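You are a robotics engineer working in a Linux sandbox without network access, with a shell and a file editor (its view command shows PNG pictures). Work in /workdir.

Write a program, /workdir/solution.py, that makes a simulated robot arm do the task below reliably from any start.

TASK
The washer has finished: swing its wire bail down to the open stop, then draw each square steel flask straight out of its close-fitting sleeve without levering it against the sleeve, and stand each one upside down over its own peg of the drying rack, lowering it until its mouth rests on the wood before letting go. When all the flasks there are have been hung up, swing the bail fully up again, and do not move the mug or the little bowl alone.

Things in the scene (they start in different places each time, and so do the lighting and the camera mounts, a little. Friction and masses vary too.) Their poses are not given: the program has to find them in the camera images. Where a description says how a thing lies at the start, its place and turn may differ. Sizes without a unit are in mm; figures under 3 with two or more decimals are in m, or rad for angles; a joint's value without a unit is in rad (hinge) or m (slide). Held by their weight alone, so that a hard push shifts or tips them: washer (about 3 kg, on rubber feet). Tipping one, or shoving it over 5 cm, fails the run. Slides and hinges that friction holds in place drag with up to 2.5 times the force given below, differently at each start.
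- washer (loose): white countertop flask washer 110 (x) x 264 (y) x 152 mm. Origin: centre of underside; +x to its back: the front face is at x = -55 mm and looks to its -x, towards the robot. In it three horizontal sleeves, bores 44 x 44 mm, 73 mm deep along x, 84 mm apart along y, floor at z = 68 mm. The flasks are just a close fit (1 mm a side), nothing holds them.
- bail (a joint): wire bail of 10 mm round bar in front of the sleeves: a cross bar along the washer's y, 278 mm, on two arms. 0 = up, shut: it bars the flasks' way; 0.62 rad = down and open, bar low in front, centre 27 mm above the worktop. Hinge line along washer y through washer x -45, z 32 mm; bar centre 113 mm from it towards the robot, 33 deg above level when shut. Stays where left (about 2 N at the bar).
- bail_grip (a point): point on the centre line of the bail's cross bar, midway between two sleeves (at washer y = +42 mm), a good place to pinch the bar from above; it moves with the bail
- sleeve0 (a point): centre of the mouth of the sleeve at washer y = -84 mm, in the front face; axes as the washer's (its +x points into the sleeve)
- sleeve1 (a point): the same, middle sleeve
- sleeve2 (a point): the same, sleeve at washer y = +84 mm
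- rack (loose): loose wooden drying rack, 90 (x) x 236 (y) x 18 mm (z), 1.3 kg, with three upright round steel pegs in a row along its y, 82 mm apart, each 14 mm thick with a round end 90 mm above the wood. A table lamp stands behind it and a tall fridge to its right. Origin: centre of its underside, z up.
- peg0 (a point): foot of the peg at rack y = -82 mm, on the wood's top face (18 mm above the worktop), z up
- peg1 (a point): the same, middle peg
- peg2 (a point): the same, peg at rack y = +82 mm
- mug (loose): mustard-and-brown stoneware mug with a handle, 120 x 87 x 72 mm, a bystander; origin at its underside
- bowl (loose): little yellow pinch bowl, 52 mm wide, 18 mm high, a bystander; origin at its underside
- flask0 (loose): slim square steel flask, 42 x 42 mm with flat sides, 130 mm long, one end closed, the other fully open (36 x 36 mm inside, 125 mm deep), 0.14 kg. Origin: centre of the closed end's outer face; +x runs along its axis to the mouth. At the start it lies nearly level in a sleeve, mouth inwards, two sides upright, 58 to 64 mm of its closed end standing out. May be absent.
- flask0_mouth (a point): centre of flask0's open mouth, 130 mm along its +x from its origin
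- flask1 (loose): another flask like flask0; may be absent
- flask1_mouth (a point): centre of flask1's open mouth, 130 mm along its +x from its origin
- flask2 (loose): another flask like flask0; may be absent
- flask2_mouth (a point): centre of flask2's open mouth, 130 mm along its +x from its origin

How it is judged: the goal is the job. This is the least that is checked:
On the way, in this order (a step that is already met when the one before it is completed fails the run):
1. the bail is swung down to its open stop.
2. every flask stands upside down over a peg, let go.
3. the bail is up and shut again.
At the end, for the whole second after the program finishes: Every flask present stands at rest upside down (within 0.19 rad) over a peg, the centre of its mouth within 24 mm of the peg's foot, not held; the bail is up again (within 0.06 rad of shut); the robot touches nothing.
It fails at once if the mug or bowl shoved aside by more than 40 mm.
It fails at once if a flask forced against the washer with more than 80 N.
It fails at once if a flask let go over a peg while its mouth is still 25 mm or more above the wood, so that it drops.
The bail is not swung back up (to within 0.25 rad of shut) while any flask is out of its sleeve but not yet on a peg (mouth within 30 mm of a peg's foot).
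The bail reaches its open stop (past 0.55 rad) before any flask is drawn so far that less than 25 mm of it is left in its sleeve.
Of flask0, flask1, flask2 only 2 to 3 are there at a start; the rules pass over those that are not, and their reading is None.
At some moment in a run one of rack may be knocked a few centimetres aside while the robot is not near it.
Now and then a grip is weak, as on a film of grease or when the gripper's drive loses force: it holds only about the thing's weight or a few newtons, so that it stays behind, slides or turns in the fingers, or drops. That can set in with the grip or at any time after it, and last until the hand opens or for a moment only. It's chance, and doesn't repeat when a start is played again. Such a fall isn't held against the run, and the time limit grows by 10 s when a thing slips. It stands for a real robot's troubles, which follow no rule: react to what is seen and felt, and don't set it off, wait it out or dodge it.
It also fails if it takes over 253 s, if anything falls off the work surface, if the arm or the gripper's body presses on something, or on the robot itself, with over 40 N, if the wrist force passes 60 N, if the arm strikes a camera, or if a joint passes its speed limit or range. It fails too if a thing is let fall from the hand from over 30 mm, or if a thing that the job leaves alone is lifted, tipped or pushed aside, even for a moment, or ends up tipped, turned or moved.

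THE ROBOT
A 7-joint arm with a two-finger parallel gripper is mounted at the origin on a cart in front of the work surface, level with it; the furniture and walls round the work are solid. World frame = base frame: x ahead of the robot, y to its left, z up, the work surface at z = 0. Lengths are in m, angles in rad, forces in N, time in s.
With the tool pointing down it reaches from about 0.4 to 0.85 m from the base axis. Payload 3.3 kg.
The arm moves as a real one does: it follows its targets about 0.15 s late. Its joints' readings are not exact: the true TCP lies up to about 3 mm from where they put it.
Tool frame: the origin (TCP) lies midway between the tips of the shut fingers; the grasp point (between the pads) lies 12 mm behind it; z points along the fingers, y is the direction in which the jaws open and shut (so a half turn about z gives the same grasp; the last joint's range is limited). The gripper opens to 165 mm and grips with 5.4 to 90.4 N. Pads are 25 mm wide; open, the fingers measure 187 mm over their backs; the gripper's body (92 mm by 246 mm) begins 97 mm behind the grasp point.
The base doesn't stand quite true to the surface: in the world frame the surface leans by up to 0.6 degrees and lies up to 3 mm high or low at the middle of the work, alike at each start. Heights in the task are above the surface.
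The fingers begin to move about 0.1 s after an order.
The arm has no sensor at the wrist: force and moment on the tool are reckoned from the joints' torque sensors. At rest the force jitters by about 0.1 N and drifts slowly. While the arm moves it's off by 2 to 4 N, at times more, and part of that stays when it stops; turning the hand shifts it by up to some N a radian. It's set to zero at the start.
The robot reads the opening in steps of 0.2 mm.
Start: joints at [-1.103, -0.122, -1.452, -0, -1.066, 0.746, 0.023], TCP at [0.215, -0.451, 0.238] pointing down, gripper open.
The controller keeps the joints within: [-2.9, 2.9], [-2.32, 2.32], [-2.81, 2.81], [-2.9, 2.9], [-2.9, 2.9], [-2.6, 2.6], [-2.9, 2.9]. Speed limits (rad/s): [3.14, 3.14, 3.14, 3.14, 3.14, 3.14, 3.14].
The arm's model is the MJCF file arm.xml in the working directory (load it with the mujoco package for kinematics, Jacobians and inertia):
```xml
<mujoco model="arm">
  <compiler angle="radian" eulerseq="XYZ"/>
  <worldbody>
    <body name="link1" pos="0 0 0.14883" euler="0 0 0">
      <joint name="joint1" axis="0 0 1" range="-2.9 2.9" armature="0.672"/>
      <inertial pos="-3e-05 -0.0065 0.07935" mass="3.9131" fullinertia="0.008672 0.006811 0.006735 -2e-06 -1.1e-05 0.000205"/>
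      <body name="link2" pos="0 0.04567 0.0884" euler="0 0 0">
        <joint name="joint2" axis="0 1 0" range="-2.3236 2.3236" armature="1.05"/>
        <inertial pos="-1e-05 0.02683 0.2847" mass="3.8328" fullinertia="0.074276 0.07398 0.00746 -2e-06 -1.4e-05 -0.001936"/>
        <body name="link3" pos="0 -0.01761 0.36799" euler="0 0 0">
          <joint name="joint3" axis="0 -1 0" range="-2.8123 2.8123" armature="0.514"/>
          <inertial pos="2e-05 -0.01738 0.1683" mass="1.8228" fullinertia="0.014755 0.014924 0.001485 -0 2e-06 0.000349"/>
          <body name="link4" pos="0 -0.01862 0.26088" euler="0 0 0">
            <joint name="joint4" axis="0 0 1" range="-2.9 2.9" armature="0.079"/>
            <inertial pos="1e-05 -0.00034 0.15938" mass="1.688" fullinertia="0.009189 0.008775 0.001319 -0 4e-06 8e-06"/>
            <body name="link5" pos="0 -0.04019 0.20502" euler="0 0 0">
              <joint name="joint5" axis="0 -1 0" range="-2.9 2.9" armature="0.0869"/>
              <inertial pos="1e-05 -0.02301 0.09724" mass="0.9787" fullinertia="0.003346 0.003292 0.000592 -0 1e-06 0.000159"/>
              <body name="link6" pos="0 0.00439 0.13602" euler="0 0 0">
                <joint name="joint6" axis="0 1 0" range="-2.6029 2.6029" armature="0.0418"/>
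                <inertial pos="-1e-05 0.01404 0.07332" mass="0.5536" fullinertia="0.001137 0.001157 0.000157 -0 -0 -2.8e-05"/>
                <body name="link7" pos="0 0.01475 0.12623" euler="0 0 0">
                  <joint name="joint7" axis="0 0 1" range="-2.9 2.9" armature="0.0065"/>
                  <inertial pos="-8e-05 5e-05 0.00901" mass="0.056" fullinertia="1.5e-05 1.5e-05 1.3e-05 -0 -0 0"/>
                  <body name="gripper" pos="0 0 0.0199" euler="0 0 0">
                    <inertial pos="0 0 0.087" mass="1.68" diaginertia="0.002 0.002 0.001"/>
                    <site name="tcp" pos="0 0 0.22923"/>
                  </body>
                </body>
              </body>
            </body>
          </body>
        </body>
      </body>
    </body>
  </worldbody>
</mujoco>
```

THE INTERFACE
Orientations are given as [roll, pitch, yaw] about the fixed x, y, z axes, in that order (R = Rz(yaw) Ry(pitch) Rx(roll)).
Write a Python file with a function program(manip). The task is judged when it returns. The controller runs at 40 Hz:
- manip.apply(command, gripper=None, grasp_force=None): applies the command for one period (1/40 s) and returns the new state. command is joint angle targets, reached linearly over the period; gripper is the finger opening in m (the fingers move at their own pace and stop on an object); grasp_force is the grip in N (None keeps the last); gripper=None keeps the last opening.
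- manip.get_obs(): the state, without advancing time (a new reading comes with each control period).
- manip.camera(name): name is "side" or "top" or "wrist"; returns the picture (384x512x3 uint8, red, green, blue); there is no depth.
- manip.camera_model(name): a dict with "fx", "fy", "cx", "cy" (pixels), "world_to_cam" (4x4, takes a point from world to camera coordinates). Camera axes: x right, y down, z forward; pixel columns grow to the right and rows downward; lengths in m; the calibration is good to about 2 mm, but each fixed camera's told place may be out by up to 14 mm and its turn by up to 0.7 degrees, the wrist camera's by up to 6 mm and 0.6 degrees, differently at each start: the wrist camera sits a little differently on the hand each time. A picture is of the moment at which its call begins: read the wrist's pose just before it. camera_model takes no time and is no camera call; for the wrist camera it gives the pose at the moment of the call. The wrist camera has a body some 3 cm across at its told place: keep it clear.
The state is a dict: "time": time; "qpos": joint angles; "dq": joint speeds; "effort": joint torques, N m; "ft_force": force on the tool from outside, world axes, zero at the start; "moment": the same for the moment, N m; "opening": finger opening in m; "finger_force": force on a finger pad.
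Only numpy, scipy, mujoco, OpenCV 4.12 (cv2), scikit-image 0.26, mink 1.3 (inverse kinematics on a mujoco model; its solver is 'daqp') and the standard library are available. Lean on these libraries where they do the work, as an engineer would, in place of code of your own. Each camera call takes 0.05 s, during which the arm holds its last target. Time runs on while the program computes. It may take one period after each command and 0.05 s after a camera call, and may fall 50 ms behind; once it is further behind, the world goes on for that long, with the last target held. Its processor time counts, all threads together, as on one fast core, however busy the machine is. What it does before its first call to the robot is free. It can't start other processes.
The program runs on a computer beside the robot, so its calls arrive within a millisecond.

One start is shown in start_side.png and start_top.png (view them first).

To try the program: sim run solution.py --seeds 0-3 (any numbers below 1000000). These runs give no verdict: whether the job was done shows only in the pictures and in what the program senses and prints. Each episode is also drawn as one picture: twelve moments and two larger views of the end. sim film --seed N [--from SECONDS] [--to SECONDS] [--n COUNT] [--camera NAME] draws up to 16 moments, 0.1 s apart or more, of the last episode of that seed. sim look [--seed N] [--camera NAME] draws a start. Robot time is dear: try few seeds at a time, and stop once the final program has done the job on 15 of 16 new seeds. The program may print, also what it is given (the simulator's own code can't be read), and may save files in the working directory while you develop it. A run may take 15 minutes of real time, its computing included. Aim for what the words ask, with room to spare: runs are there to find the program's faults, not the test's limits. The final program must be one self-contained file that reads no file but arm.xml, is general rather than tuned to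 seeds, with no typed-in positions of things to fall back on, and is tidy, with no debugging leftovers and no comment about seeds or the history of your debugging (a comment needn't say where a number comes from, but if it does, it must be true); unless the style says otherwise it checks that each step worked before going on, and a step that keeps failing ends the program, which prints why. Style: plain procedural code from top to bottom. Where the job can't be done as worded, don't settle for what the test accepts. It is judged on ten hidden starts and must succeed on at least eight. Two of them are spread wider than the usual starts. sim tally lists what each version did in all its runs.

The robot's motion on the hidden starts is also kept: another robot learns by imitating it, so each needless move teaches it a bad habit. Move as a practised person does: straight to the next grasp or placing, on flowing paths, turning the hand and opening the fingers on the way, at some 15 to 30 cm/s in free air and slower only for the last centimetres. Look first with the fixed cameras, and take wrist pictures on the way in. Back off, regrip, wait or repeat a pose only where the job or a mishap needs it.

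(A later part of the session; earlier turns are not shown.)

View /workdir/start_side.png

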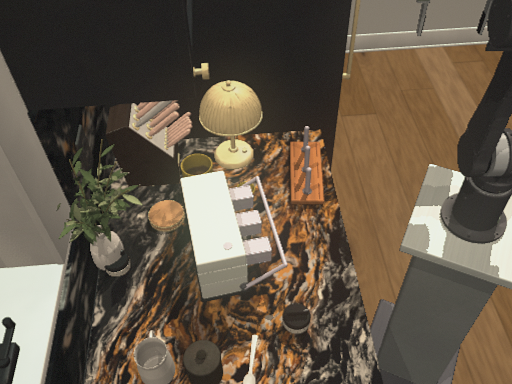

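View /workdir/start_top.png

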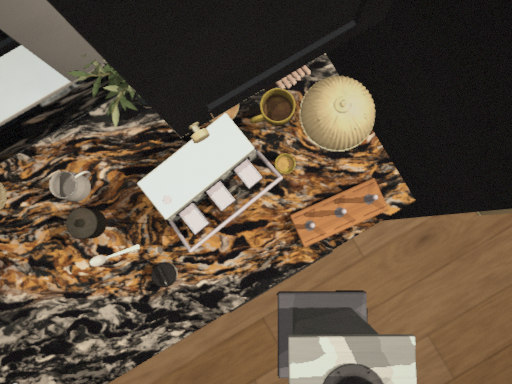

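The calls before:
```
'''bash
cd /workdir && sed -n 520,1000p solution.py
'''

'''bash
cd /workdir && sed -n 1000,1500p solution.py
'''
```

```text
    for u, v in told + shift - 35:
        patch, disc = grey[v - 9:v + 10, u - 9:u + 10], np.hypot(rows, columns) < 8.5
        mass = np.clip((0.8 - patch / np.percentile(patch[~disc], 30)) / 0.15, 1e-6, 1) * disc
        found.append([u + np.average(columns, weights=mass), v + np.average(rows, weights=mass)])
    before, change = dict(s.pose), np.zeros(len(s.covariance))
    for _ in range(3):
        jacobian = pixel_jacobian(s, view, np.repeat(holes, 2, axis=0), np.tile(np.eye(2), (4, 1))) / 0.5
        misfit = (found - project(s, view, holes)).ravel() / 0.5
        covariance = np.linalg.inv(np.linalg.inv(s.covariance) + jacobian.T @ jacobian)
        change = covariance @ jacobian.T @ (misfit + jacobian @ change)
        correct(s, before, change)
    s.covariance = covariance
    loosen(s, "wrist", [0.0003, 0.0005, 0.0005, 0, 0, 0])


# ---------------------------------------------------------------- finding things

def roughness(value):
    """How fast brightness changes round each pixel: little on the rack's wood, much on the marble."""
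    level = np.log(cv2.GaussianBlur(value, (0, 0), 0.8) + 0.05)
    slope = np.hypot(cv2.Sobel(level, -1, 1, 0), cv2.Sobel(level, -1, 0, 1)) / 8
    return cv2.blur(np.minimum(slope, 0.1), (3, 3))


def find_top_faces(s, view, mask, box, pegs=()):
    """The likeliest poses, within reach, of a box whose top face fills a mask of the top picture, steel at its pegs."""
    cell, count, found = 0.005, 200, []
    inner = np.rint((box[1, :2] - box[0, :2]) / cell / 2).astype(int) * 2 - 1
    outer = inner + 6
    grid = np.dstack(np.meshgrid(*[cell * (np.arange(count, dtype=np.float32) - count / 2)] * 2))
    square = np.array([[0, 0], [0, count - 1], [count - 1, 0], [count - 1, count - 1]])
    layers = cv2.merge([np.float32(mask), view.channels[STEEL]])
    for yaw in np.radians(np.arange(0, 180, 5)):
        plane = frame(np.r_[camera_pose(s, view)[:2, 3], box[1, 2]], (0, 0, yaw))
        corners = project(s, view, moved(plane, np.c_[cell * (square - count / 2), np.zeros(4)]))
        warp = cv2.getPerspectiveTransform(np.float32(corners), np.float32(square))
        face, steel = cv2.split(cv2.warpPerspective(layers, warp, (count, count)))
        filled, around = (cv2.boxFilter(face, -1, tuple(size), normalize=False) for size in (inner, outer))
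        score = filled / inner.prod() - (around - filled) / (outer.prod() - inner.prod())
        if pegs:
            spots = cv2.dilate(cv2.blur(steel, (3, 3)) - cv2.blur(steel, (11, 11)), np.ones((3, 3)))
            score += np.minimum.reduce([np.roll(spots, -round(y / cell), axis=0) for y in pegs])
        base = np.linalg.inv(plane)[:2, 3]
        distance = np.hypot(grid[..., 0] - base[0], grid[..., 1] - base[1])
        allowed = np.uint8((distance > REACH[0]) & (distance < REACH[1]))
        for _ in range(2):
            _, fit, _, (column, row) = cv2.minMaxLoc(score, allowed)
            cv2.circle(allowed, (column, row), 10, 0, -1)
            x, y, _ = moved(plane, np.r_[grid[row, column], 0])
            found.append((fit, x, y, yaw if x * np.cos(yaw) + y * np.sin(yaw) > 0 else yaw - np.pi))
    poses = []
    for fit, x, y, yaw in sorted(found, reverse=True):
        if fit > max(found)[0] - 0.2 and all(np.hypot(*(pose[:2, 3] - (x, y))) > 0.05 for pose in poses):
            poses.append(frame((x, y, 0), (0, 0, yaw)))
    return poses[:5]


def locate(s, body, guesses, spread, looks, share=0.35):
    """Refine each guess at a body's pose with each group of pictures and keep the best. False if none fits."""
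    poses, covariance = s.pose, s.covariance
    best = 2.0, poses, covariance
    for guess in guesses:
        s.pose, s.covariance = {**poses, body: guess}, covariance.copy()
        loosen(s, body, spread)
        fit = sum(refine(s, views, body, share) for views in looks)
        if fit > 1.1 * best[0]:
            best = fit, s.pose, s.covariance
    _, s.pose, s.covariance = best
    return s.pose is not poses


def largest_blob(mask, width):
    """Contour of the largest part of a mask that is at least `width` pixels wide."""
    disc = cv2.getStructuringElement(cv2.MORPH_ELLIPSE, (width, width))
    contours, _ = cv2.findContours(cv2.morphologyEx(np.uint8(mask), cv2.MORPH_OPEN, disc),
                                   cv2.RETR_EXTERNAL, cv2.CHAIN_APPROX_NONE)
    return max(contours, key=cv2.contourArea, default=None)


def find_lamp(s, top, side):
    """The cream lampshade as a dome (x, y, z, radius): its disc from above, its outline from the side."""
    hue, saturation, value = cv2.split(cv2.cvtColor(cv2.blur(top.image, (3, 3)), cv2.COLOR_RGB2HSV))
    cream = np.uint8((hue > 33) & (hue < 65) & (saturation > 0.13) & (saturation < 0.55) & (value > 0.35))
    corners = np.stack(np.meshgrid(*WASHER_BOX.T), axis=-1).reshape(-1, 3)
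    cv2.fillConvexPoly(cream, cv2.convexHull(np.int32(project(s, top, moved(s.pose["washer"], corners)))), 0)
    around = np.linspace(0, 2 * np.pi, 24)
    reach = project(s, top, REACH[1] * np.c_[np.cos(around), np.sin(around), np.full(24, 0.2)])
    cream *= cv2.fillConvexPoly(np.zeros_like(cream), np.int32(reach), 1)
    shade = largest_blob(cv2.medianBlur(cream, 5), 17)
    if shade is None:
        return None
    middle, width = cv2.minEnclosingCircle(shade)
    eye, line = rays(s, top, middle)
    centres = eye + line * (np.arange(0.05, 0.4, 0.003)[:, None] - eye[2]) / line[0, 2]
    radii = width / top.focal[0] * moved(np.linalg.inv(s.pose["top"]), centres)[:, 2]
    widths = radii * side.focal[0] / moved(np.linalg.inv(s.pose["side"]), centres)[:, 2]
    dome = np.c_[np.cos(np.linspace(0, np.pi, 30)), -np.sin(np.linspace(0, np.pi, 30))]
    inside, outside = (sample(side.hsv[2], project(s, side, centres)[:, None] + k * widths[:, None, None] * dome)
                       for k in (0.88, 1.06))
    best = (inside - outside).mean(axis=1).argmax()
    return np.r_[centres[best], radii[best]]


def map_surroundings(s, top, side):
    """Put the lampshade and the tall black furniture (as walls along its outline) into the scene model."""
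    dark, walls = largest_blob(cv2.blur(top.hsv[2], (3, 3)) < 0.19, 25), []
    if dark is not None:
        eye, lines = rays(s, top, cv2.approxPolyDP(dark, 2, True)[:, 0])
        foot = eye - lines * eye[2] / lines[:, 2:]
        walls = list(zip(foot, np.roll(foot, 1, axis=0)))
    build_scene(s, find_lamp(s, top, side), walls)


def filled_sleeves(s, views):
    """The sleeves that have steel in front of them, each with the washer x of its flask's closed end."""
    patch = np.array(list(product(np.linspace(0.008, 0.04, 7), np.linspace(-0.014, 0.014, 7), [0.021])))
    return {i: FLASK_END_X for i in range(3) if 0.65 < np.mean(
        [sample(view.channels[STEEL], project(s, view, moved(in_sleeve(s, i), patch))) for view in views])}


def bail_angle(s, views):
    """The angle at which the bail's outline lies best on edges of the pictures."""
    angles = np.arange(-0.04, BAIL_OPEN + 0.05, 0.015)
    fits = np.zeros(len(angles))
    for view in views:
        edges = visible_edges(s, view, s.pose["washer"], lambda eye: bail_outline(eye, angles), "bail")
        strength = np.zeros(len(edges.keep))
        strength[edges.keep] = edge_strength(view, edges, np.arange(-1.0, 2)).mean(axis=1)
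        fits += strength.reshape(len(angles), -1).sum(axis=1)
    return angles[np.argmax(fits)]


def track_washer(s):
    """Refine the washer with a wrist picture; the arm's own error shifts it a little each time."""
    loosen(s, "washer", ARM_ERROR)
    refine(s, [take_picture(s, "wrist")], "washer")


def rack_in_place(s, views):
    """Refine the rack where it was. False if it doesn't show there."""
    loosen(s, "rack", ARM_ERROR)
    return refine(s, views, "rack", 0.58) > 0


def track_rack(s, views):
    """Refine the rack where it was, or else look for it some centimetres aside. False if it isn't seen."""
    shifts = [(0, 0, 0)] + [(0.03 * np.cos(way), 0.03 * np.sin(way), 0) for way in np.arange(6) * np.pi / 3]
    return rack_in_place(s, views) or locate(
        s, "rack", [s.pose["rack"] @ frame(shift) for shift in shifts], [0.012, 0.012, 0, 0, 0, 0.06], [views], 0.5)


# ---------------------------------------------------------------- finding a flask

def flask_marks():
    """Points on a flask's faces with their normals, and along its edges with the normals of the faces beside them."""
    skin, normals, rims, besides = [], [], [], []
    grids = [np.linspace(0.003, 0.127, 8), np.linspace(-0.016, 0.016, 3), np.linspace(-0.016, 0.016, 3)]
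    sides = [(axis, end, np.eye(3)[axis] * (2 * end - 1)) for axis, end in product(range(3), range(2))]
    for axis, end, normal in sides:
        face = list(product(*(grid if i != axis else [FLASK_BOX[end, i]] for i, grid in enumerate(grids)), [1]))
        skin, normals = skin + face, normals + [normal] * len(face)
    for first, second in combinations(sides, 2):
        if first[0] != second[0]:
            ends = FLASK_BOX * [1, 0.98, 0.98]
            for axis, end, _ in (first, second):
                ends[:, axis] = ends[end, axis]
            count = 10 if first[0] else 5
            rims += list(np.c_[np.linspace(*ends, 2 * count + 1)[1::2], np.ones(count)])
            besides += [[first[2], second[2], unit(ends[1] - ends[0])]] * count
    return SimpleNamespace(skin=np.float32(skin).T, normals=np.float32(normals).T, rims=np.float32(rims).T,
                           besides=np.float32(besides).transpose(1, 2, 0))


def sight(s, view):
    """What a picture says about a missing or held flask.

    `steel` is +1 for steel that nothing else explains, -1 for no steel and 0 where it can't tell;
    `slopes` are the brightness gradients, each with the depth beyond which it is hidden.
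    """
    steel, depths = view.channels[STEEL], known_depths(s, view)
    light = cv2.GaussianBlur(view.channels[LIGHT], (0, 0), 1.3 if view.name == "wrist" else 0.7)
    gain = 4.0 if view.name == "wrist" else 2.0
    return SimpleNamespace(
        view=view, steel=(steel * (1 - 0.8 * s.backdrop.get(view.name, 0)) - (1 - steel)) * (depths == 9),
        slopes=cv2.merge([cv2.Sobel(light, -1, 1, 0, scale=gain), cv2.Sobel(light, -1, 0, 1, scale=gain), depths]))


def flask_fit(s, sights, poses, held=False):
    """How well each flask pose covers steel and lies on edges, about 1 for a whole side.

    If `held`, the poses are in the hand's frame and every pixel counts alike.
    """
    total, marks = np.zeros(len(poses)), s.marks
    for seen in sights:
        view = seen.view
        lens = np.r_[np.c_[np.diag(view.focal), view.centre], [[0, 0, 1]]]
        base = np.linalg.inv(camera_pose(s, view)) @ (view.hand if held else np.eye(4))
        local = np.float32((base @ poses)[:, :3])
        camera, eye = np.float32(lens) @ local, -np.einsum("ni,nij->nj", local[:, :, 3], local[:, :, :3])
        usual = np.float32(base[2, 3] + 0.04) if held else local[:, 2] @ np.float32([[0.065], [0], [0], [1]])

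        u, v, depth = (camera @ marks.skin).transpose(1, 0, 2)
        area = np.maximum(eye @ marks.normals - (marks.normals * marks.skin[:3]).sum(axis=0), 0) * usual ** 2 / depth ** 3
        total += (area * cv2.remap(seen.steel, u / depth, v / depth, cv2.INTER_LINEAR)).sum(axis=1) / 48

        u, v, depth = (camera @ marks.rims).transpose(1, 0, 2)
        du, dv, dz = (camera[:, :, :3] @ marks.besides[2]).transpose(1, 0, 2)
        du, dv = du - dz * u / depth, dv - dz * v / depth
        x, y, hidden = cv2.split(cv2.remap(seen.slopes, u / depth, v / depth, cv2.INTER_LINEAR))
        length = np.hypot(du, dv) + 1e-6
        crisp = np.tanh(np.maximum(abs(x * dv - y * du) - 2 * abs(x * du + y * dv), 0) / length)
        facing = np.maximum(*(eye @ side - (side * marks.rims[:3]).sum(axis=0) for side in marks.besides[:2])) > 0
        shown = facing * (depth < hidden) * length / view.focal[0] * usual / depth
        total += ((crisp - 0.2) * shown).sum(axis=1) / 40
    return total


def climb(score, draws, spread, rounds=5):
    """Cross-entropy search from these draws: the best score and its parameters."""
    for step in range(rounds + 1):
        scores = score(draws)
        order = np.argsort(-scores)[:12]
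        best = scores[order[0]], draws[order[0]]
        jitter = RANDOM.standard_normal((240, len(spread))) * spread * 0.7 ** step
        draws = np.r_[draws[order], np.repeat(draws[order], 20, axis=0) + jitter]
    return best


def rim_fit(s, wrist, grips):
    """For each grip, the share of the held flask's upper rim that lies on an edge of the wrist picture."""
    rim = np.c_[np.full(13, FLASK_LENGTH), np.linspace(-0.018, 0.018, 13), np.full(13, 0.0205), np.ones(13)]
    pixels = project(s, wrist, (wrist.hand @ held_frame(grips) @ rim.T).transpose(0, 2, 1)[..., :3])
    beyond, within, deeper = (np.sqrt(sample(wrist.image, pixels + (0, down))) for down in (-1.5, 1.5, 4.5))
    contrast = np.linalg.norm(within - beyond, axis=-1) - 2 * np.linalg.norm(within - deeper, axis=-1)
    steel = np.minimum(2 * sample(wrist.channels[STEEL], pixels + (0, 3)), 1)
    clear = pixels[..., 1] < project(s, wrist, moved(wrist.hand, BRACKET_HOLES))[:, 1].min() - 30
    return (np.tanh(np.maximum(contrast, 0) / 0.05) * steel * clear).mean(axis=1)


def rim_grip(s, wrist, grip):
    """The grip close to `grip` that puts the flask's rim where the wrist picture shows it, or None."""
    degrees = np.arange(-5, 5.1, 0.25)
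    grips = grip + degrees[:, None] * [0, -0.00085, np.radians(0.5)]
    fits = rim_fit(s, wrist, grips) - 0.04 * abs(degrees)
    return grips[fits.argmax()] if fits.max() > 0.45 else None


def measure_grip(s):
    """See with all cameras how the flask sits in the fingers."""
    settle(s, 0.003)
    views = [take_picture(s, name) for name in ("wrist", "top", "side")]
    sights = [sight(s, view) for view in views]

    def score(grips):
        outside = np.maximum(abs(grips[:, :2] - [0.03, 0]) - [0.04, 0.025], 0).sum(axis=1)
        strain = np.linalg.norm((grips - s.grip) * [1, 2, 0.03], axis=1)
        return (flask_fit(s, sights, held_frame(grips), True) + 0.2 * rim_fit(s, views[0], grips)
                - 50 * outside - 3 * strain)

    near = s.grip + RANDOM.standard_normal((200, 3)) * [0.006, 0.002, 0.06]
    slid = s.grip + RANDOM.uniform([-0.04, -0.002, -0.05], [0.03, 0.002, 0.05], (100, 3))
    far = s.grip + RANDOM.uniform([-0.04, -0.012, -1.8], [0.015, 0.018, 0.8], (600, 3))
    _, s.grip = climb(score, np.r_[[s.grip], near, slid, far], [0.005, 0.004, 0.08], 4)


def check_grip(s, wrist):
    """Follow a small change of the grip in a wrist picture, and measure it afresh after a large one."""
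    grip = rim_grip(s, wrist, s.grip)
    if grip is None:
        measure_grip(s)
    else:
        s.grip = grip


def search_sleeves(s, sights):
    """Best fit of a flask in a free sleeve, drawn out no further than can be seen: score, sleeve, closed end's x."""
    ends, fits = np.arange(-0.18, -0.105, 0.002), []
    for sleeve in {0, 1, 2} - set(s.sleeves):
        scores = flask_fit(s, sights, np.array([in_sleeve(s, sleeve, end) for end in ends]))
        best = np.argmax(scores + 6 * ends)
        fits.append((scores[best], sleeve, ends[best]))
    return max(fits)


def resting(s, states):
    """Flask poses from rows of [x, y, heading, dip, roll, lift]: the middle, and the lowest corner's height."""
    poses = frames(0.0, *states[:, 2:5].T)
    drop = abs(poses[:, 2, :3]) @ (FLASK_BOX[1] - FLASK_BOX[0]) / 2
    height = s.pose["washer"][2, 3] + drop + abs(states[:, 5])
    poses[:, :3, 3] = np.c_[states[:, :2], height] - poses[:, :3, 0] * FLASK_LENGTH / 2
    return poses


def search_worktop(s, sights):
    """Best fit of a flask lying, leaning or standing within reach: score and pose. The first sight is the top's."""
    eye, lines = rays(s, sights[0].view, np.argwhere(cv2.blur(sights[0].steel, (7, 7)) > 0.55)[:, ::-1])
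    spots = (eye + lines * (FLASK_WIDTH - eye[2]) / lines[:, 2:])[:, :2]
    spots = spots[abs(np.linalg.norm(spots, axis=1) - np.mean(REACH)) < np.ptp(REACH) / 2]
    pegs = np.array([peg_point(s, peg)[:2] for peg in range(3) if peg not in s.pegs])
    draws = np.c_[RANDOM.choice(np.r_[spots, pegs], 4000), np.zeros(4000),
                  RANDOM.choice([0, 0, 0, 0.3, 0.3, 0.7, 1.1, np.pi / 2], 4000),
                  np.zeros(4000), RANDOM.choice([0, 0, 0, PEG_FOOT], 4000)]
    draws[:400] = np.c_[RANDOM.choice(pegs, 400), np.tile([0, np.pi / 2, 0, PEG_FOOT], (400, 1))]
    draws[:, :3] += RANDOM.normal(0, [0.007, 0.007, 10], (4000, 3))

    def score(states):
        return flask_fit(s, sights, resting(s, states)) - 0.3 * abs(states[:, 4]) - 5 * abs(states[:, 5])

    fit, state = climb(score, draws, [0.008, 0.008, 0.15, 0.15, 0.15, 0.005], 9)
    return fit, resting(s, state[None])[0]


def closed_end_first(s, views, pose):
    """The flask's pose, turned end for end if the dark disc that marks its closed end is at the other end."""
    grid = np.array(list(product([0], *[np.linspace(-0.017, 0.017, 9)] * 2)))
    shifts = np.array(list(product([0], *[np.linspace(-0.005, 0.005, 5)] * 2)))
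    disc = np.clip((np.linalg.norm(grid, axis=1) - 0.0135) / 0.003, -1, 1)
    ends, votes = (pose, pose @ frame((FLASK_LENGTH, 0, 0), (0, np.pi, 0))), [0.0, 0.0]
    for view, (i, end) in product(views, enumerate(ends)):
        toward = camera_pose(s, view)[:3, 3] - end[:3, 3]
        facing = -end[:3, 0] @ unit(toward)
        if facing > 0.2 and in_sight(s, view, moved(end, grid), "held").mean() > 0.9:
            shades = sample(view.hsv[2], project(s, view, moved(end, shifts[:, None] + grid)))
            match = unit(shades - shades.mean(axis=1, keepdims=True)) @ unit(disc - disc.mean())
            votes[i] += (match.max() - 0.7) * facing / np.linalg.norm(toward)
    return ends[np.argmax(votes)]


# ---------------------------------------------------------------- paths

def route(points, blend=0.08):
    """A dense path through hand poses, its corners rounded."""
    points, path = np.array(points), [points[0]]
    lengths = np.linalg.norm(np.diff(points, axis=0) * METRIC, axis=1) + 1e-9
    t = np.linspace(0, 1, 20)[:, None]
    for i in range(1, len(points) - 1):
        before, after = (points[i] + (points[j] - points[i]) * min(0.5, blend / length)
                         for j, length in ((i - 1, lengths[i - 1]), (i + 1, lengths[i])))
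        path.extend((1 - t) ** 2 * before + 2 * t * (1 - t) * points[i] + t ** 2 * after)
    path = np.array(path + [points[-1]])
    along = travelled(path)
    return resampled(path, along, np.linspace(0, along[-1], 5 + int(along[-1] / 0.002)))


def travelled(path):
    return np.r_[0, np.cumsum(np.linalg.norm(np.diff(path, axis=0) * METRIC, axis=1) + 1e-9)]


def resampled(path, old, new):
    return np.column_stack([np.interp(new, old, column) for column in path.T])


def timed(path, speed=SPEED, arrival=0.05, departure=0.1, creep=0.008):
    """One pose per tick along a dense path: slower in bends and over the first and last centimetres."""
    along = travelled(path)
    bend = np.linalg.norm(np.gradient(np.gradient(path * METRIC, along, axis=0), along, axis=0), axis=1)
    limit = np.minimum.reduce([np.full(len(path), speed), np.sqrt(ACCELERATION / (bend + 1e-6)),
                               arrival + 4 * np.maximum(along[-1] - along - creep, 0), departure + 5 * along])
    limit[[0, -1]] = 0
    pace = np.sqrt((limit ** 2 + 2 * ACCELERATION * abs(along[:, None] - along)).min(axis=1))
    times = np.r_[0, np.cumsum(2 * np.diff(along) / (pace[1:] + pace[:-1]))]
    return resampled(path, times, np.linspace(0, times[-1], 2 + int(times[-1] / TICK))[1:])


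def crowding(s, poses, grip=None):
    """For each hand pose in the scene as arranged: a cost for being near things, and the smallest gap."""
    model, data, poses = s.scene.model, s.scene, np.atleast_2d(poses)
    turns = Rotation.from_euler("ZYZ", poses[:, 3:])
    held = frame((0, 0, 5)) if grip is None else held_frame(grip)
    states = np.c_[poses[:, :3], turns.as_quat(scalar_first=True),
                   poses[:, :3] + (held[:3, 3] if grip is None else turns.apply(held[:3, 3])),
                   (turns * Rotation.from_matrix(held[:3, :3])).as_quat(scalar_first=True)]
    gaps = np.full((len(poses), model.ngeom), ROOM)
    for state, gap in zip(states, gaps):
        data.qpos[:] = state
        mujoco.mj_kinematics(model, data)
        mujoco.mj_collision(model, data)
        if data.ncon:
            np.minimum.at(gap, data.contact.geom.min(axis=1), data.contact.dist)
    return (((ROOM - gaps) / 0.012) ** 3).sum(axis=1), gaps.min(axis=1)


def outward_lean(poses):
    """How far the hand leans away from the robot, which brings the wrist towards the wall cupboard."""
    poses = np.transpose(poses)
    return -np.sin(poses[4]) * np.cos(poses[3] - bearing(poses))


def roomiest(s, poses):
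    """Of these hand poses, the one that leaves the hand and its flask most room."""
    arrange(s, FLASK_WIDTH)
    return poses[crowding(s, poses, s.grip)[0].argmin()]


def clear_route(s, head, tail, grip=None):
    """Waypoints from `head` to `tail`, with one between them if the room that it gains is worth its length.

    That one lies higher, or has the pitch ahead of the heading or behind it. Only an empty hand
    may also swerve towards the robot, where the worktop ends.
    """
    middle, span, options = (head[-1] + tail[0]) / 2, tail[0] - head[-1], []
    inward = np.r_[-unit(middle[:2]), 0, 0, 0, 0] * (grip is None)
    for lead, (rise, back) in product((0, 0.25, -0.25), ((0, 0), (0.04, 0), (0.08, 0), (0.04, 0.05), (0.13, 0))):
        detour = rise * UP + back * inward + lead * span * [0, 0, 0, -1, 1, 0]
        points = [*head, *([middle + detour] if detour.any() else []), *tail]
        path = route(points)
        near = crowding(s, path[::8], grip)[0] + (np.maximum(outward_lean(path[::8]), 0) / 0.2) ** 2
        options.append((0.2 * near.sum() + 20 * travelled(path)[-1], points))
        if near[3:-3].max(initial=0) < 2:
            break
    return min(options, key=lambda option: option[0])[1]


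def solve_joints(s, joints, pose, rounds=2):
    s.joints.update(joints)
    s.tasks[0].set_target(mink.SE3.from_matrix(hand_frame(pose) @ frame((0, 0, GRASP_TO_TCP))))
    for _ in range(rounds):
        s.joints.integrate_inplace(mink.solve_ik(s.joints, s.tasks, 1.0, "daqp", 1e-4, limits=s.limits), 1.0)
    return s.joints.q


def reachable(s, points):
    """Whether the arm can follow these waypoints from where it is, without a jump."""
    joints = s.target
    for pose in route(points)[::-20][::-1]:
        last, joints = joints, solve_joints(s, joints, pose, 3)
        if np.linalg.norm(s.tasks[0].compute_error(s.joints)) > 0.004 or abs(joints - last).max() > 0.9:
            return False
    return True


# ---------------------------------------------------------------- moving

def follow(s, poses, stop=None):
    """Command one pose per tick, slower while a joint is near its top speed. False if `stop` ended the move."""
    poses, place, rate = np.vstack([s.hand, *poses]), 0.0, 1.0
    while place < len(poses) - 1:
        place += rate
        s.hand = resampled(poses, np.arange(len(poses)), [place])[0]
        step = solve_joints(s, s.target, s.hand) - s.target
        haste = abs(step).max() / (JOINT_SPEED * TICK)
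        rate = min(1.0, rate / max(haste, 0.9))
        s.target = s.target + step / max(1, haste / 1.25)
        s.obs = s.manip.apply(s.target, s.opening, s.force)
        s.forces.append(s.obs["ft_force"])
        if stop and stop():
            return False
    return True


def jolt(s):
    """How far the force on the tool has just left its recent level, which takes out the reading's drift."""
    if len(s.forces) < 12:
        return np.zeros(3)
    return np.mean(s.forces[-3:], axis=0) - np.median(s.forces[-26:-6], axis=0)


def holding(s, width=FLASK_WIDTH):
    return abs(s.obs["opening"] - width) < 0.004


def trouble(s, bump=BUMP):
    """Whether the hand has bumped into something or lost its flask, or (told once a grip) the grip has gone weak."""
    if s.grip is not None and s.firm and s.obs["finger_force"] < 0.75 * s.force:
        s.firm = False
        return True
    return (s.grip is not None and not holding(s)) or np.linalg.norm(jolt(s)) > bump


def yield_to(s):
    """Stop pushing: take where the hand is as its target."""
    follow(s, [np.r_[measured_hand(s)[:3, 3], s.hand[3:]]])
    s.forces = []


def move(s, points, bump=BUMP, **pace):
    """Go through waypoints. False if trouble stopped the move."""
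    done = follow(s, timed(route([s.hand, *points]), **pace), lambda: trouble(s, bump))
    if np.linalg.norm(jolt(s)) > bump:
        yield_to(s)
    return done
```

```text
    return done


def press(s, poses, direction, threshold, width=FLASK_WIDTH):
    """Follow poses until what is held meets something along `direction` or is lost. False if neither."""
    stopped = not follow(s, poses, lambda: -jolt(s) @ direction > threshold or not holding(s, width))
    if stopped:
        yield_to(s)
    return stopped


def settle(s, tolerance):
    """Let the arm catch up with its target."""
    follow(s, [s.hand] * 16, lambda: np.linalg.norm(measured_hand(s)[:3, 3] - s.hand[:3]) < tolerance)


def approach(s, points, opening, goal, looks):
    """Follow waypoints, setting the fingers once clear of the start and looking on the way. False on a bump.

    Each look is (distance left, action); the rest of the path is then bent to the new `goal()`.
    """
    poses = timed(route(points))
    steps = [(travelled(poses)[-1] - 0.08, lambda: setattr(s, "opening", opening)), *looks, (-1, lambda: None)]
    for distance, action in sorted(steps, key=lambda step: -step[0]):
        count = np.sum(travelled(poses[::-1]) > distance)
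        ramp = np.clip(np.arange(1, len(poses) + 1) / (0.6 * len(poses) + 1e-9), 0, 1)
        poses = poses + (ramp ** 2 * (3 - 2 * ramp))[:, None] * (goal() - poses[-1:])
        if not follow(s, poses[:count], lambda: trouble(s)):
            yield_to(s)
            return False
        poses = poses[count:]
        action()
    return True


def close_on(s, width, force):
    """Shut the fingers. True if they stop on something about `width` thick."""
    s.opening, s.force, s.firm, seen = 0.0, force, True, []
    for _ in range(40):
        follow(s, [s.hand])
        seen.append(s.obs["opening"])
        if len(seen) > 6 and seen[-1] < width + 0.012 and seen[-3] - seen[-1] < 0.0003:
            break
    s.forces = []
    return holding(s, width)


def let_go(s, opening):
    s.opening, s.grip = opening, None
    follow(s, [s.hand] * 30, lambda: s.obs["opening"] > opening - 0.008)
    s.forces = []


def departure(s):
    """The start of a route that takes the open fingers clear of what they were round."""
    return [s.hand, backed(s.hand, 0.08, 0.04)] if s.hand[2] < 0.2 else [s.hand]


def lookout(s):
    """A pose on the way to the bail from which the wrist camera sees the rack and the washer."""
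    turn = bearing(s.pose["rack"][:3, 3] + s.pose["washer"][:3, 3]) - 0.1
    return np.array([0.34 * np.cos(turn), 0.34 * np.sin(turn), 0.27, turn, np.radians(148), 0])


# ---------------------------------------------------------------- the bail

def bail_pose(s, angle, y, lean):
    """The hand pinching the bar, leaning away from the washer."""
    return backed(np.r_[bar_centre(s, angle, y), heading(s.pose["washer"]), np.pi - lean, -np.pi / 2], 0.002)


def choose_pinch(s):
    """Where along the bar, and how far leaning, the hand has most room for the whole swing."""
    arrange(s, BAIL_OPENING)
    put(s, "bail", None)

    def cost(pinch):
        near, gaps = crowding(s, [bail_pose(s, angle, *pinch) for angle in (0, 0.3, BAIL_OPEN)])
        return near.sum() + 1e4 * max(0.002 - gaps.min(), 0) + 100 * abs(pinch[0] - BAIL_GRIP_Y)

    return min(product(BAIL_GRIP_Y + 0.007 * np.arange(-12, 9), np.radians([22, 28, 16])), key=cost)


def swing_bail(s, end, head, looks):
    """Pinch the bar, swing it until its stop at `end` is felt or just passed, and see where it is."""
    pinch, start = choose_pinch(s), np.clip(s.bail, 0, BAIL_OPEN)

    def goal():
        return bail_pose(s, start, *pinch)

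    points = clear_route(s, head, [backed(goal(), 0.07), goal()])
    if approach(s, points, BAIL_OPENING, goal, [*looks, (0.07, lambda: track_washer(s))]):
        settle(s, 0.002)
        if close_on(s, 2 * BAIL_RADIUS, BAIL_FORCE):
            # The bar rolls on the pads by its radius times the swing, so the fingers lead it by as much.
            arc = np.array([backed(bail_pose(s, angle, *pinch), BAIL_RADIUS * (start - angle))
                            for angle in np.linspace(start, end + 0.02 * np.sign(end - start), 40)])
            poses, onward = timed(arc, speed=0.12, arrival=0.014, creep=0.003), unit(arc[-1, :3] - arc[-2, :3])
            if not press(s, poses[:-20], onward, BUMP, 2 * BAIL_RADIUS):
                press(s, [*poses[-20:], *[poses[-1]] * 6], onward, 4.0, 2 * BAIL_RADIUS)
    s.opening = BAIL_OPENING
    follow(s, [s.hand])
    top, side, wrist = (take_picture(s, name) for name in ("top", "side", "wrist"))
    s.bail = bail_angle(s, [side, wrist])
    track_rack(s, [top, side])
    let_go(s, BAIL_OPENING)


def move_bail(s, end, head, looks=()):
    for _ in range(4):
        swing_bail(s, end, head, looks)
        if (s.bail - end) * (1 if end else -1) > -0.04:
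            return
        head, looks = [s.hand, backed(s.hand, 0.05)], ()
    raise RuntimeError(f"the bail stays at {s.bail:.2f} rad instead of {end:.2f}")


# ---------------------------------------------------------------- hanging a flask

def hang_pose(s, peg, grip, turn, height):
    """The hand holding a flask upside down over a peg, its mouth `height` above the rack's underside."""
    return gripping(peg_point(s, peg, height) + [0, 0, FLASK_LENGTH], turn, np.pi / 2, grip)


def hang_options(s, peg, grip, start, step=10):
    """(cost, heading) for the hand over a peg, within the last joint's range and never leaning away from the robot."""
    outward, lean = bearing(peg_point(s, peg)), np.sin(grip[2])
    turns = start + np.radians(np.arange(-330, 331, step))
    turns = turns[(abs(turns - outward) < 2.9) & (lean * np.cos(turns - outward) < 0.25 - 0.7 * abs(lean))]
    near, _ = crowding(s, [hang_pose(s, peg, grip, turn, z) for turn in turns for z in (PEG_FOOT, 0.07, HOVER)])
    costs = near.reshape(-1, 3).max(axis=1) + 1.5 * abs(turns - start) + 8 * np.maximum(abs(turns - outward) - 2.6, 0)
    return sorted(zip(costs + [600 * np.linalg.norm(bail_shift(s, peg, turn)) for turn in turns], turns))


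def bail_shift(s, peg, turn):
    """The shift of the hand that keeps a flask over a peg off the open bail, should the rack stand that close."""
    foot = moved(np.linalg.inv(s.pose["washer"]), peg_point(s, peg))
    away = foot - np.clip(foot, (HINGE[0] - BAIL_ARM, -BAIL_HALF, -1), (HINGE[0], BAIL_HALF, 1))
    away = s.pose["washer"][:3, :3] @ away - (1e-6, 0, 0)
    skew = bearing(away) - turn
    needed = FLASK_WIDTH / 2 * (abs(np.cos(skew)) + abs(np.sin(skew))) + BAIL_RADIUS + 0.005
    return np.r_[unit(away) * max(needed - np.linalg.norm(away), 0), 0, 0, 0]


def choose_peg(s, count):
    """The peg to fill next, looking ahead to the `count` flasks that are still to be hung."""
    grip, start, costs = (GRIP_ALONG, GRIP_UP, TILTS[0]), heading(s.pose["washer"]), {}
    orders = list(permutations(sorted({0, 1, 2} - set(s.pegs)), count))
    for peg, filled in {(order[i], frozenset(order[:i])) for order in orders for i in range(count)}:
        arrange(s, FLASK_OPENING, {**s.pegs, **dict.fromkeys(filled, 0.0)})
        costs[peg, filled] = hang_options(s, peg, grip, start, 15)[0][0]
    totals = [sum(costs[order[i], frozenset(order[:i])] for i in range(count))
              - 10 * np.linalg.norm(peg_point(s, order[0]) - s.pose["washer"][:3, 3]) for order in orders]
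    return orders[np.argmin(totals)][0]


def plan_carry(s, peg):
    """Waypoints that bring the held flask over a peg, first lifting it if it is low."""
    head = [s.hand]
    if s.hand[2] < 0.2 and np.linalg.norm(s.hand[:2] - peg_point(s, peg)[:2]) > 0.03:
        rising = roomiest(s, [drawn_back(s, s.hand, way) + 0.02 * UP for way in (0.012, 0.006, 0)])
        head.append(rising + [0, 0, 0.05, 0, 0.1, 0])
    arrange(s, FLASK_OPENING)
    for _, turn in hang_options(s, peg, s.grip, s.hand[3]):
        hover = hang_pose(s, peg, s.grip, turn, HOVER)
        if reachable(s, [*head, hover, hang_pose(s, peg, s.grip, turn, PEG_FOOT)]):
            arrange(s, FLASK_WIDTH)
            far = np.linalg.norm((hover - s.hand) * METRIC) > 0.06
            return clear_route(s, head, [hover + 0.03 * UP, hover] if far else [hover], s.grip)[1:]
    raise RuntimeError("there is no way to bring the flask over a peg")


def mouth_offset(s, peg):
    """Where the held flask's mouth is from a peg's foot."""
    return moved(measured_hand(s) @ held_frame(s.grip), (FLASK_LENGTH, 0, 0)) - peg_point(s, peg)


def slide_rack(s, peg, low, aside):
    """With the flask round a peg but above the bail, push the peg aside until the flask has room."""
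    way, distance = unit(aside), np.linalg.norm(aside)
    poses = timed(route([s.hand, low, low + aside + 0.04 * way], 0.01), speed=0.06)
    follow(s, poses, lambda: mouth_offset(s, peg) @ way[:3] > distance + 0.009 or not holding(s))
    follow(s, timed(route([s.hand, low + aside])))
    settle(s, 0.003)
    s.forces = []


def lower_flask(s, peg):
    """Lower the flask round a peg. True if its mouth has come to rest on the wood."""
    above, inside, low, down = (hang_pose(s, peg, s.grip, s.hand[3], z)
                                for z in (PEG_TIP + 0.008, PEG_TIP - 0.028, PEG_FOOT + 0.024, PEG_FOOT - 0.012))
    aside, pace = bail_shift(s, peg, s.hand[3]), dict(speed=0.15, arrival=0.025, creep=0.012)
    poses = timed(route([s.hand, above, inside, low + aside, down + aside], 0.012), **pace)
    entry = np.sum(poses[:, 2] > inside[2])
    if press(s, poses[:entry], -UP[:3], 6.0):
        return False
    wrist = take_picture(s, "wrist")
    if not rack_in_place(s, [wrist]):
        track_rack(s, [wrist, take_picture(s, "top"), take_picture(s, "side")])
    if np.linalg.norm(mouth_offset(s, peg)[:2]) > 0.014:
        return False
    rest = poses[entry:]
    if np.linalg.norm(aside) > 0.008:
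        slide_rack(s, peg, low, aside)
        rest = timed(route([s.hand, down + aside]), **pace)
    felt = press(s, [*rest, *[rest[-1]] * 6], -UP[:3], 4.5)
    if holding(s) and not (felt and mouth_offset(s, peg)[2] < 0.008):
        measure_grip(s)
    return holding(s) and mouth_offset(s, peg)[2] < 0.008


def hang_flask(s, peg):
    """Carry the held flask to a peg and stand it there. False unless it is seen standing there after the release."""
    for attempt in range(8):
        arrived = move(s, plan_carry(s, peg), arrival=0.1)
        settle(s, 0.005)
        if not holding(s):
            return False
        wrist = take_picture(s, "wrist")
        check_grip(s, wrist)
        if not arrived:
            continue
        if not track_rack(s, [wrist, take_picture(s, "top"), take_picture(s, "side")]) and attempt < 2:
            continue
        if np.linalg.norm((hang_pose(s, peg, s.grip, s.hand[3], HOVER) - s.hand) * METRIC) > 0.02:
            continue
        if lower_flask(s, peg):
            grip = s.grip
            let_go(s, FLASK_OPENING)
            if rim_grip(s, take_picture(s, "wrist"), grip) is not None:
                s.pegs[peg] = s.hand[3] - heading(s.pose["rack"])
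            return peg in s.pegs
        if not holding(s):
            return False
        follow(s, timed(route([s.hand, s.hand + max(0.002, HOVER - PEG_FOOT - mouth_offset(s, peg)[2]) * UP])))
    raise RuntimeError("the flask will not go over its peg")


# ---------------------------------------------------------------- drawing a flask

def draw_pose(s, sleeve, grip, end):
    return gripping(in_sleeve(s, sleeve, end)[:3, 3], heading(s.pose["washer"]), -droop(end), grip)


def choose_grip(s, sleeve, peg):
    """The tilt of the fingers that leaves most room both at the sleeve and over the peg."""
    arrange(s, FLASK_OPENING)
    best = np.inf, None
    for rank, tilt in enumerate(TILTS):
        grip = np.array([GRIP_ALONG, GRIP_UP, tilt])
        pose = draw_pose(s, sleeve, grip, FLASK_END_X)
        near, gaps = crowding(s, [drawn_back(s, pose, way) for way in (0, 0.03, 0.06, 0.08)])
        cost = near.max() + 3e3 * max(0.005 - gaps.min(), 0) + 0.7 * rank
        if cost < best[0]:
            best = min(best, (cost + hang_options(s, peg, grip, pose[3])[0][0], grip), key=lambda option: option[0])
    return best[1]


def sleeve_depth(s):
    """How far the held flask's mouth reaches into its sleeve."""
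    flask = np.linalg.inv(s.pose["washer"]) @ measured_hand(s) @ held_frame(s.grip)
    return moved(flask, (FLASK_LENGTH, 0, 0))[0] - SLEEVE_FRONT


def draw_flask(s, sleeve, peg):
    """Grip a flask and draw it straight out of its sleeve. False if it got away or needs a fresh grip.

    A peg that leaves the flask too little room to come out is nudged back with it.
    """
    end = s.sleeves[sleeve]
    grip = choose_grip(s, sleeve, peg)

    def goal():
        return draw_pose(s, sleeve, grip, end)

    if np.linalg.norm((goal() - s.hand) * METRIC) > 0.06:
        points = clear_route(s, departure(s), [backed(goal(), 0.1), goal()])
        if not approach(s, points, FLASK_OPENING, goal, [(0.055, lambda: track_washer(s))]):
            return False
        settle(s, 0.003)
        track_washer(s)
    move(s, [goal()])
    del s.sleeves[sleeve]
    if not close_on(s, FLASK_WIDTH, FLASK_FORCE):
        return False
    s.grip = grip
    for _ in range(3):
        out = roomiest(s, [drawn_back(s, s.hand, sleeve_depth(s) + gap) for gap in (0.012, 0.009, 0.006)])
        drawn = move(s, [out], NUDGE, speed=0.08, departure=0.03)
        if not drawn:
            settle(s, 0.002)
        elif holding(s):
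            track_rack(s, [take_picture(s, "top")])
            check_grip(s, take_picture(s, "wrist"))
        if not holding(s) or sleeve_depth(s) < -0.001:
            break
        if sleeve_depth(s) > 0.015:
            s.sleeves[sleeve] = SLEEVE_FRONT + sleeve_depth(s) - FLASK_LENGTH
            return False
    return holding(s)


# ---------------------------------------------------------------- a flask that got away

def find_flask(s):
    """Find the missing flask: in a sleeve, round a peg, or loose. If in doubt, look again with the hand out of the way."""
    for cameras in (("top", "side"), ("top", "side", "wrist")):
        views = [take_picture(s, name) for name in cameras]
        track_rack(s, views)
        sights = [sight(s, view) for view in views]
        (sleeve_fit, sleeve, end), (fit, flask) = search_sleeves(s, sights), search_worktop(s, sights)
        if sleeve_fit > max(0.3, 0.75 * fit):
            s.sleeves[sleeve] = end
            return
        middle = moved(flask, (FLASK_LENGTH / 2, 0, 0))
        for peg in {0, 1, 2} - set(s.pegs):
            offset = middle - peg_point(s, peg, PEG_FOOT + FLASK_LENGTH / 2)
            if fit > 0.4 and abs(flask[2, 0]) > 0.98 and np.linalg.norm(offset * [1, 1, 2]) < 0.02:
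                s.pegs[peg] = bearing(flask[:3, 1]) - heading(s.pose["rack"])
                return
        if "wrist" not in cameras:
            arrange(s, FLASK_OPENING)
            move(s, clear_route(s, departure(s), [lookout(s)])[1:])
            settle(s, 0.004)
    if fit < 0.6:
        raise RuntimeError("a flask got away and is nowhere to be seen")
    s.loose = closed_end_first(s, views, flask)


def attitudes(pose):
    """The (heading, dip) pairs that describe a square flask with two of its sides upright."""
    level = [pose[:3, i] for i in (1, 2) if abs(pose[2, i]) < min(abs(pose[2, 1:3])) + 0.15]
    turns = [bearing(sign * side) - np.pi / 2 for side in level for sign in (1, -1)]
    return [(bearing(pose[:3, 3]) + wrapped(turn - bearing(pose[:3, 3])),
             np.arctan2(-pose[2, 0], pose[:2, 0] @ (np.cos(turn), np.sin(turn)))) for turn in turns]


def room_cost(s, pose):
    """Cost of reaching down to a pose near the worktop; infinite if the hand doesn't fit or leans away."""
    near, gaps = crowding(s, [pose, backed(pose, 0.03), backed(pose, 0.07)])
    upright = abs(wrapped(pose[4] - np.pi)) < 1.0 and abs(pose[3] - bearing(pose)) < 2.7
    return near.max() if gaps.min() > 0.001 and outward_lean(pose) < 0.35 and upright else np.inf


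def lay_options(s, grip):
    """(cost, hand pose) for laying the held flask across the open bail, its mouth towards a free sleeve."""
    options = []
    for sleeve, dip in product({0, 1, 2} - set(s.sleeves), (0.35, 0.2, 0.1)):
        on_bar = frames(bar_centre(s, BAIL_OPEN, SLEEVE_Y[sleeve]), heading(s.pose["washer"]), dip)
        flask = on_bar @ frame((-0.048, 0, FLASK_WIDTH / 2 + BAIL_RADIUS))
        for turn, slope in attitudes(flask):
            pose = gripping(flask[:3, 3], turn, slope, grip)
            pose[4] %= 2 * np.pi
            options.append((room_cost(s, pose) - 10 * dip, tuple(pose)))
    return sorted(options)


def plan_pick(s, flask, peg):
    """The best grip on a loose flask: cost, hand pose, grip, and where to lay it if that grip can't hang it."""
    arrange(s, FLASK_OPENING)
    options = []
    for (turn, dip), pitch in product(attitudes(flask), np.radians(np.arange(130, 231, 12.5))):
        tilt = wrapped(pitch - np.pi / 2 - dip)
        hangs = hang_options(s, peg, (GRIP_ALONG, 0, tilt), turn, 20)[:1] if abs(tilt) < 1.15 else []
        for along in (GRIP_ALONG,) if hangs else (0.04, 0.065, 0.09):
            grip = np.array([along, 0.003 * np.cos(dip), tilt])
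            pose = gripping(flask[:3, 3], turn, dip, grip)
            pose[4] = pitch
            cost = room_cost(s, pose)
            if cost < np.inf and hangs:
                options.append((cost + hangs[0][0] + 6 * abs(tilt - TILTS[0]), pose, grip, None))
            elif cost < np.inf:
                more, place = lay_options(s, grip)[0]
                options.append((cost + more + 40, pose, grip, np.array(place)))
    for option in sorted(options, key=lambda option: option[0]):
        if option[0] < np.inf and reachable(s, [s.hand, backed(option[1], 0.1), option[1]]):
            return option
    raise RuntimeError("a dropped flask lies where the hand can't take it")


def pick_up(s, peg):
    """Pick up the loose flask. False if it is not in the hand afterwards, or was laid down for a better grip."""
    flask, s.loose = s.loose, None
    _, pose, grip, place = plan_pick(s, flask, peg)
    if not move(s, clear_route(s, departure(s), [backed(pose, 0.12), pose])[1:]):
        return False
    settle(s, 0.002)
    if not close_on(s, FLASK_WIDTH, FLASK_FORCE):
        return False
    s.grip, lifted = grip, pose + 0.08 * UP
    if place is None:
        move(s, [lifted])
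        if holding(s):
            measure_grip(s)
        return holding(s)
    points = clear_route(s, [pose, lifted + 0.08 * UP], [place + 0.14 * UP, place + 0.02 * UP], grip)
    if not move(s, points[1:]):
        return holding(s)
    press(s, timed(route([s.hand, place - 0.005 * UP]), arrival=0.025), -UP[:3], 4.5)
    return False


# ---------------------------------------------------------------- the job

def start(manip):
    """The program's state: the arm's solver and target, and what is known of the scene."""
    cv2.setNumThreads(1)
    model = mujoco.MjModel.from_xml_path("arm.xml")
    posture = mink.PostureTask(model, cost=0.002 * np.array([0, 0.7, 1.5, 1, 0.8, 0.8, 0.2]))
    posture.set_target(np.array([0, 0, -1.8, 0, -1.0, 0.4, 0]))
    s = SimpleNamespace(
        manip=manip, joints=mink.Configuration(model), tasks=[mink.FrameTask("tcp", "site", 1.0, 0.5), posture],
        limits=[mink.ConfigurationLimit(model, min_distance_from_limits=0.04)], opening=None, force=None, forces=[],
        pose={}, covariance=1e-10 * np.eye(30), backdrop={}, marks=flask_marks(),
        bail=0.0, sleeves={}, pegs={}, grip=None, firm=False, loose=None)
    build_scene(s)
    s.obs = manip.get_obs()
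    s.target, hand = s.obs["qpos"], measured_hand(s)
    s.hand = np.r_[hand[:3, 3], bearing(hand[:, 1]) - np.pi / 2, np.pi, 0]
    return s


def survey(s):
    """Find everything from where the arm starts. Returns the two fixed cameras' pictures."""
    top, side, wrist = (take_picture(s, name) for name in ("top", "side", "wrist"))
    for name in ("top", "side"):
        loosen(s, name, [0.008] * 3 + [0.007] * 3)
    loosen(s, "wrist", [0.003] * 3 + [0.004] * 3)
    calibrate_wrist(s, wrist)
    _, saturation, value = top.hsv
    smooth = np.clip(1.5 - 20 * roughness(value), 0, 1)
    washers = find_top_faces(s, top, (saturation < 0.24) & (value > 0.55), WASHER_BOX)
    racks = find_top_faces(s, top, top.channels[WOOD] * smooth, RACK_BOX, PEG_Y)
    s.pose["rack"] = racks[0]
    for body, guesses in (("washer", washers), ("rack", racks)):
        if not locate(s, body, guesses, [0.02, 0.02, 0.0025, 0.005, 0.005, 0.04], ([top], [side])):
            raise RuntimeError(f"the {body} is not to be seen")
    s.sleeves = filled_sleeves(s, (top, side))
    if len(s.sleeves) < 2:
        raise RuntimeError("fewer than two flasks are to be seen")
    s.backdrop = {view.name: view.channels[STEEL] * (known_depths(s, view) == 9) for view in (top, side)}
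    map_surroundings(s, top, side)
    return top, side


def unload(s):
    pictures = survey(s)
    count = len(s.sleeves)

    left = np.linalg.norm((lookout(s) - bail_pose(s, 0, BAIL_GRIP_Y, 0.4)) * METRIC)
    move_bail(s, BAIL_OPEN, [s.hand, lookout(s)],
              [(left + 0.05, lambda: track_rack(s, [take_picture(s, "wrist")])),
               (left - 0.03, lambda: track_washer(s))])
    map_surroundings(s, *pictures)

    mishaps = 0
    while len(s.pegs) < count:
        peg = choose_peg(s, count - len(s.pegs))
        held = draw_flask(s, min(s.sleeves), peg) if s.loose is None else pick_up(s, peg)
        if not (held and hang_flask(s, peg)):
            mishaps += 1
            if mishaps > 8:
                raise RuntimeError("the flasks keep getting away")
            let_go(s, FLASK_OPENING)
            if len(s.sleeves) + len(s.pegs) < count:
                find_flask(s)
            else:
                track_rack(s, [take_picture(s, name) for name in ("top", "side")])

    move_bail(s, 0.0, departure(s))
    move(s, [backed(s.hand, 0.06)], arrival=0.1)
    settle(s, 0.004)


def program(manip):
    try:
        unload(start(manip))
        print("Done: every flask is on a peg and the bail is shut.")
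    except RuntimeError as reason:
        print(f"Stopped: {reason}.")
```

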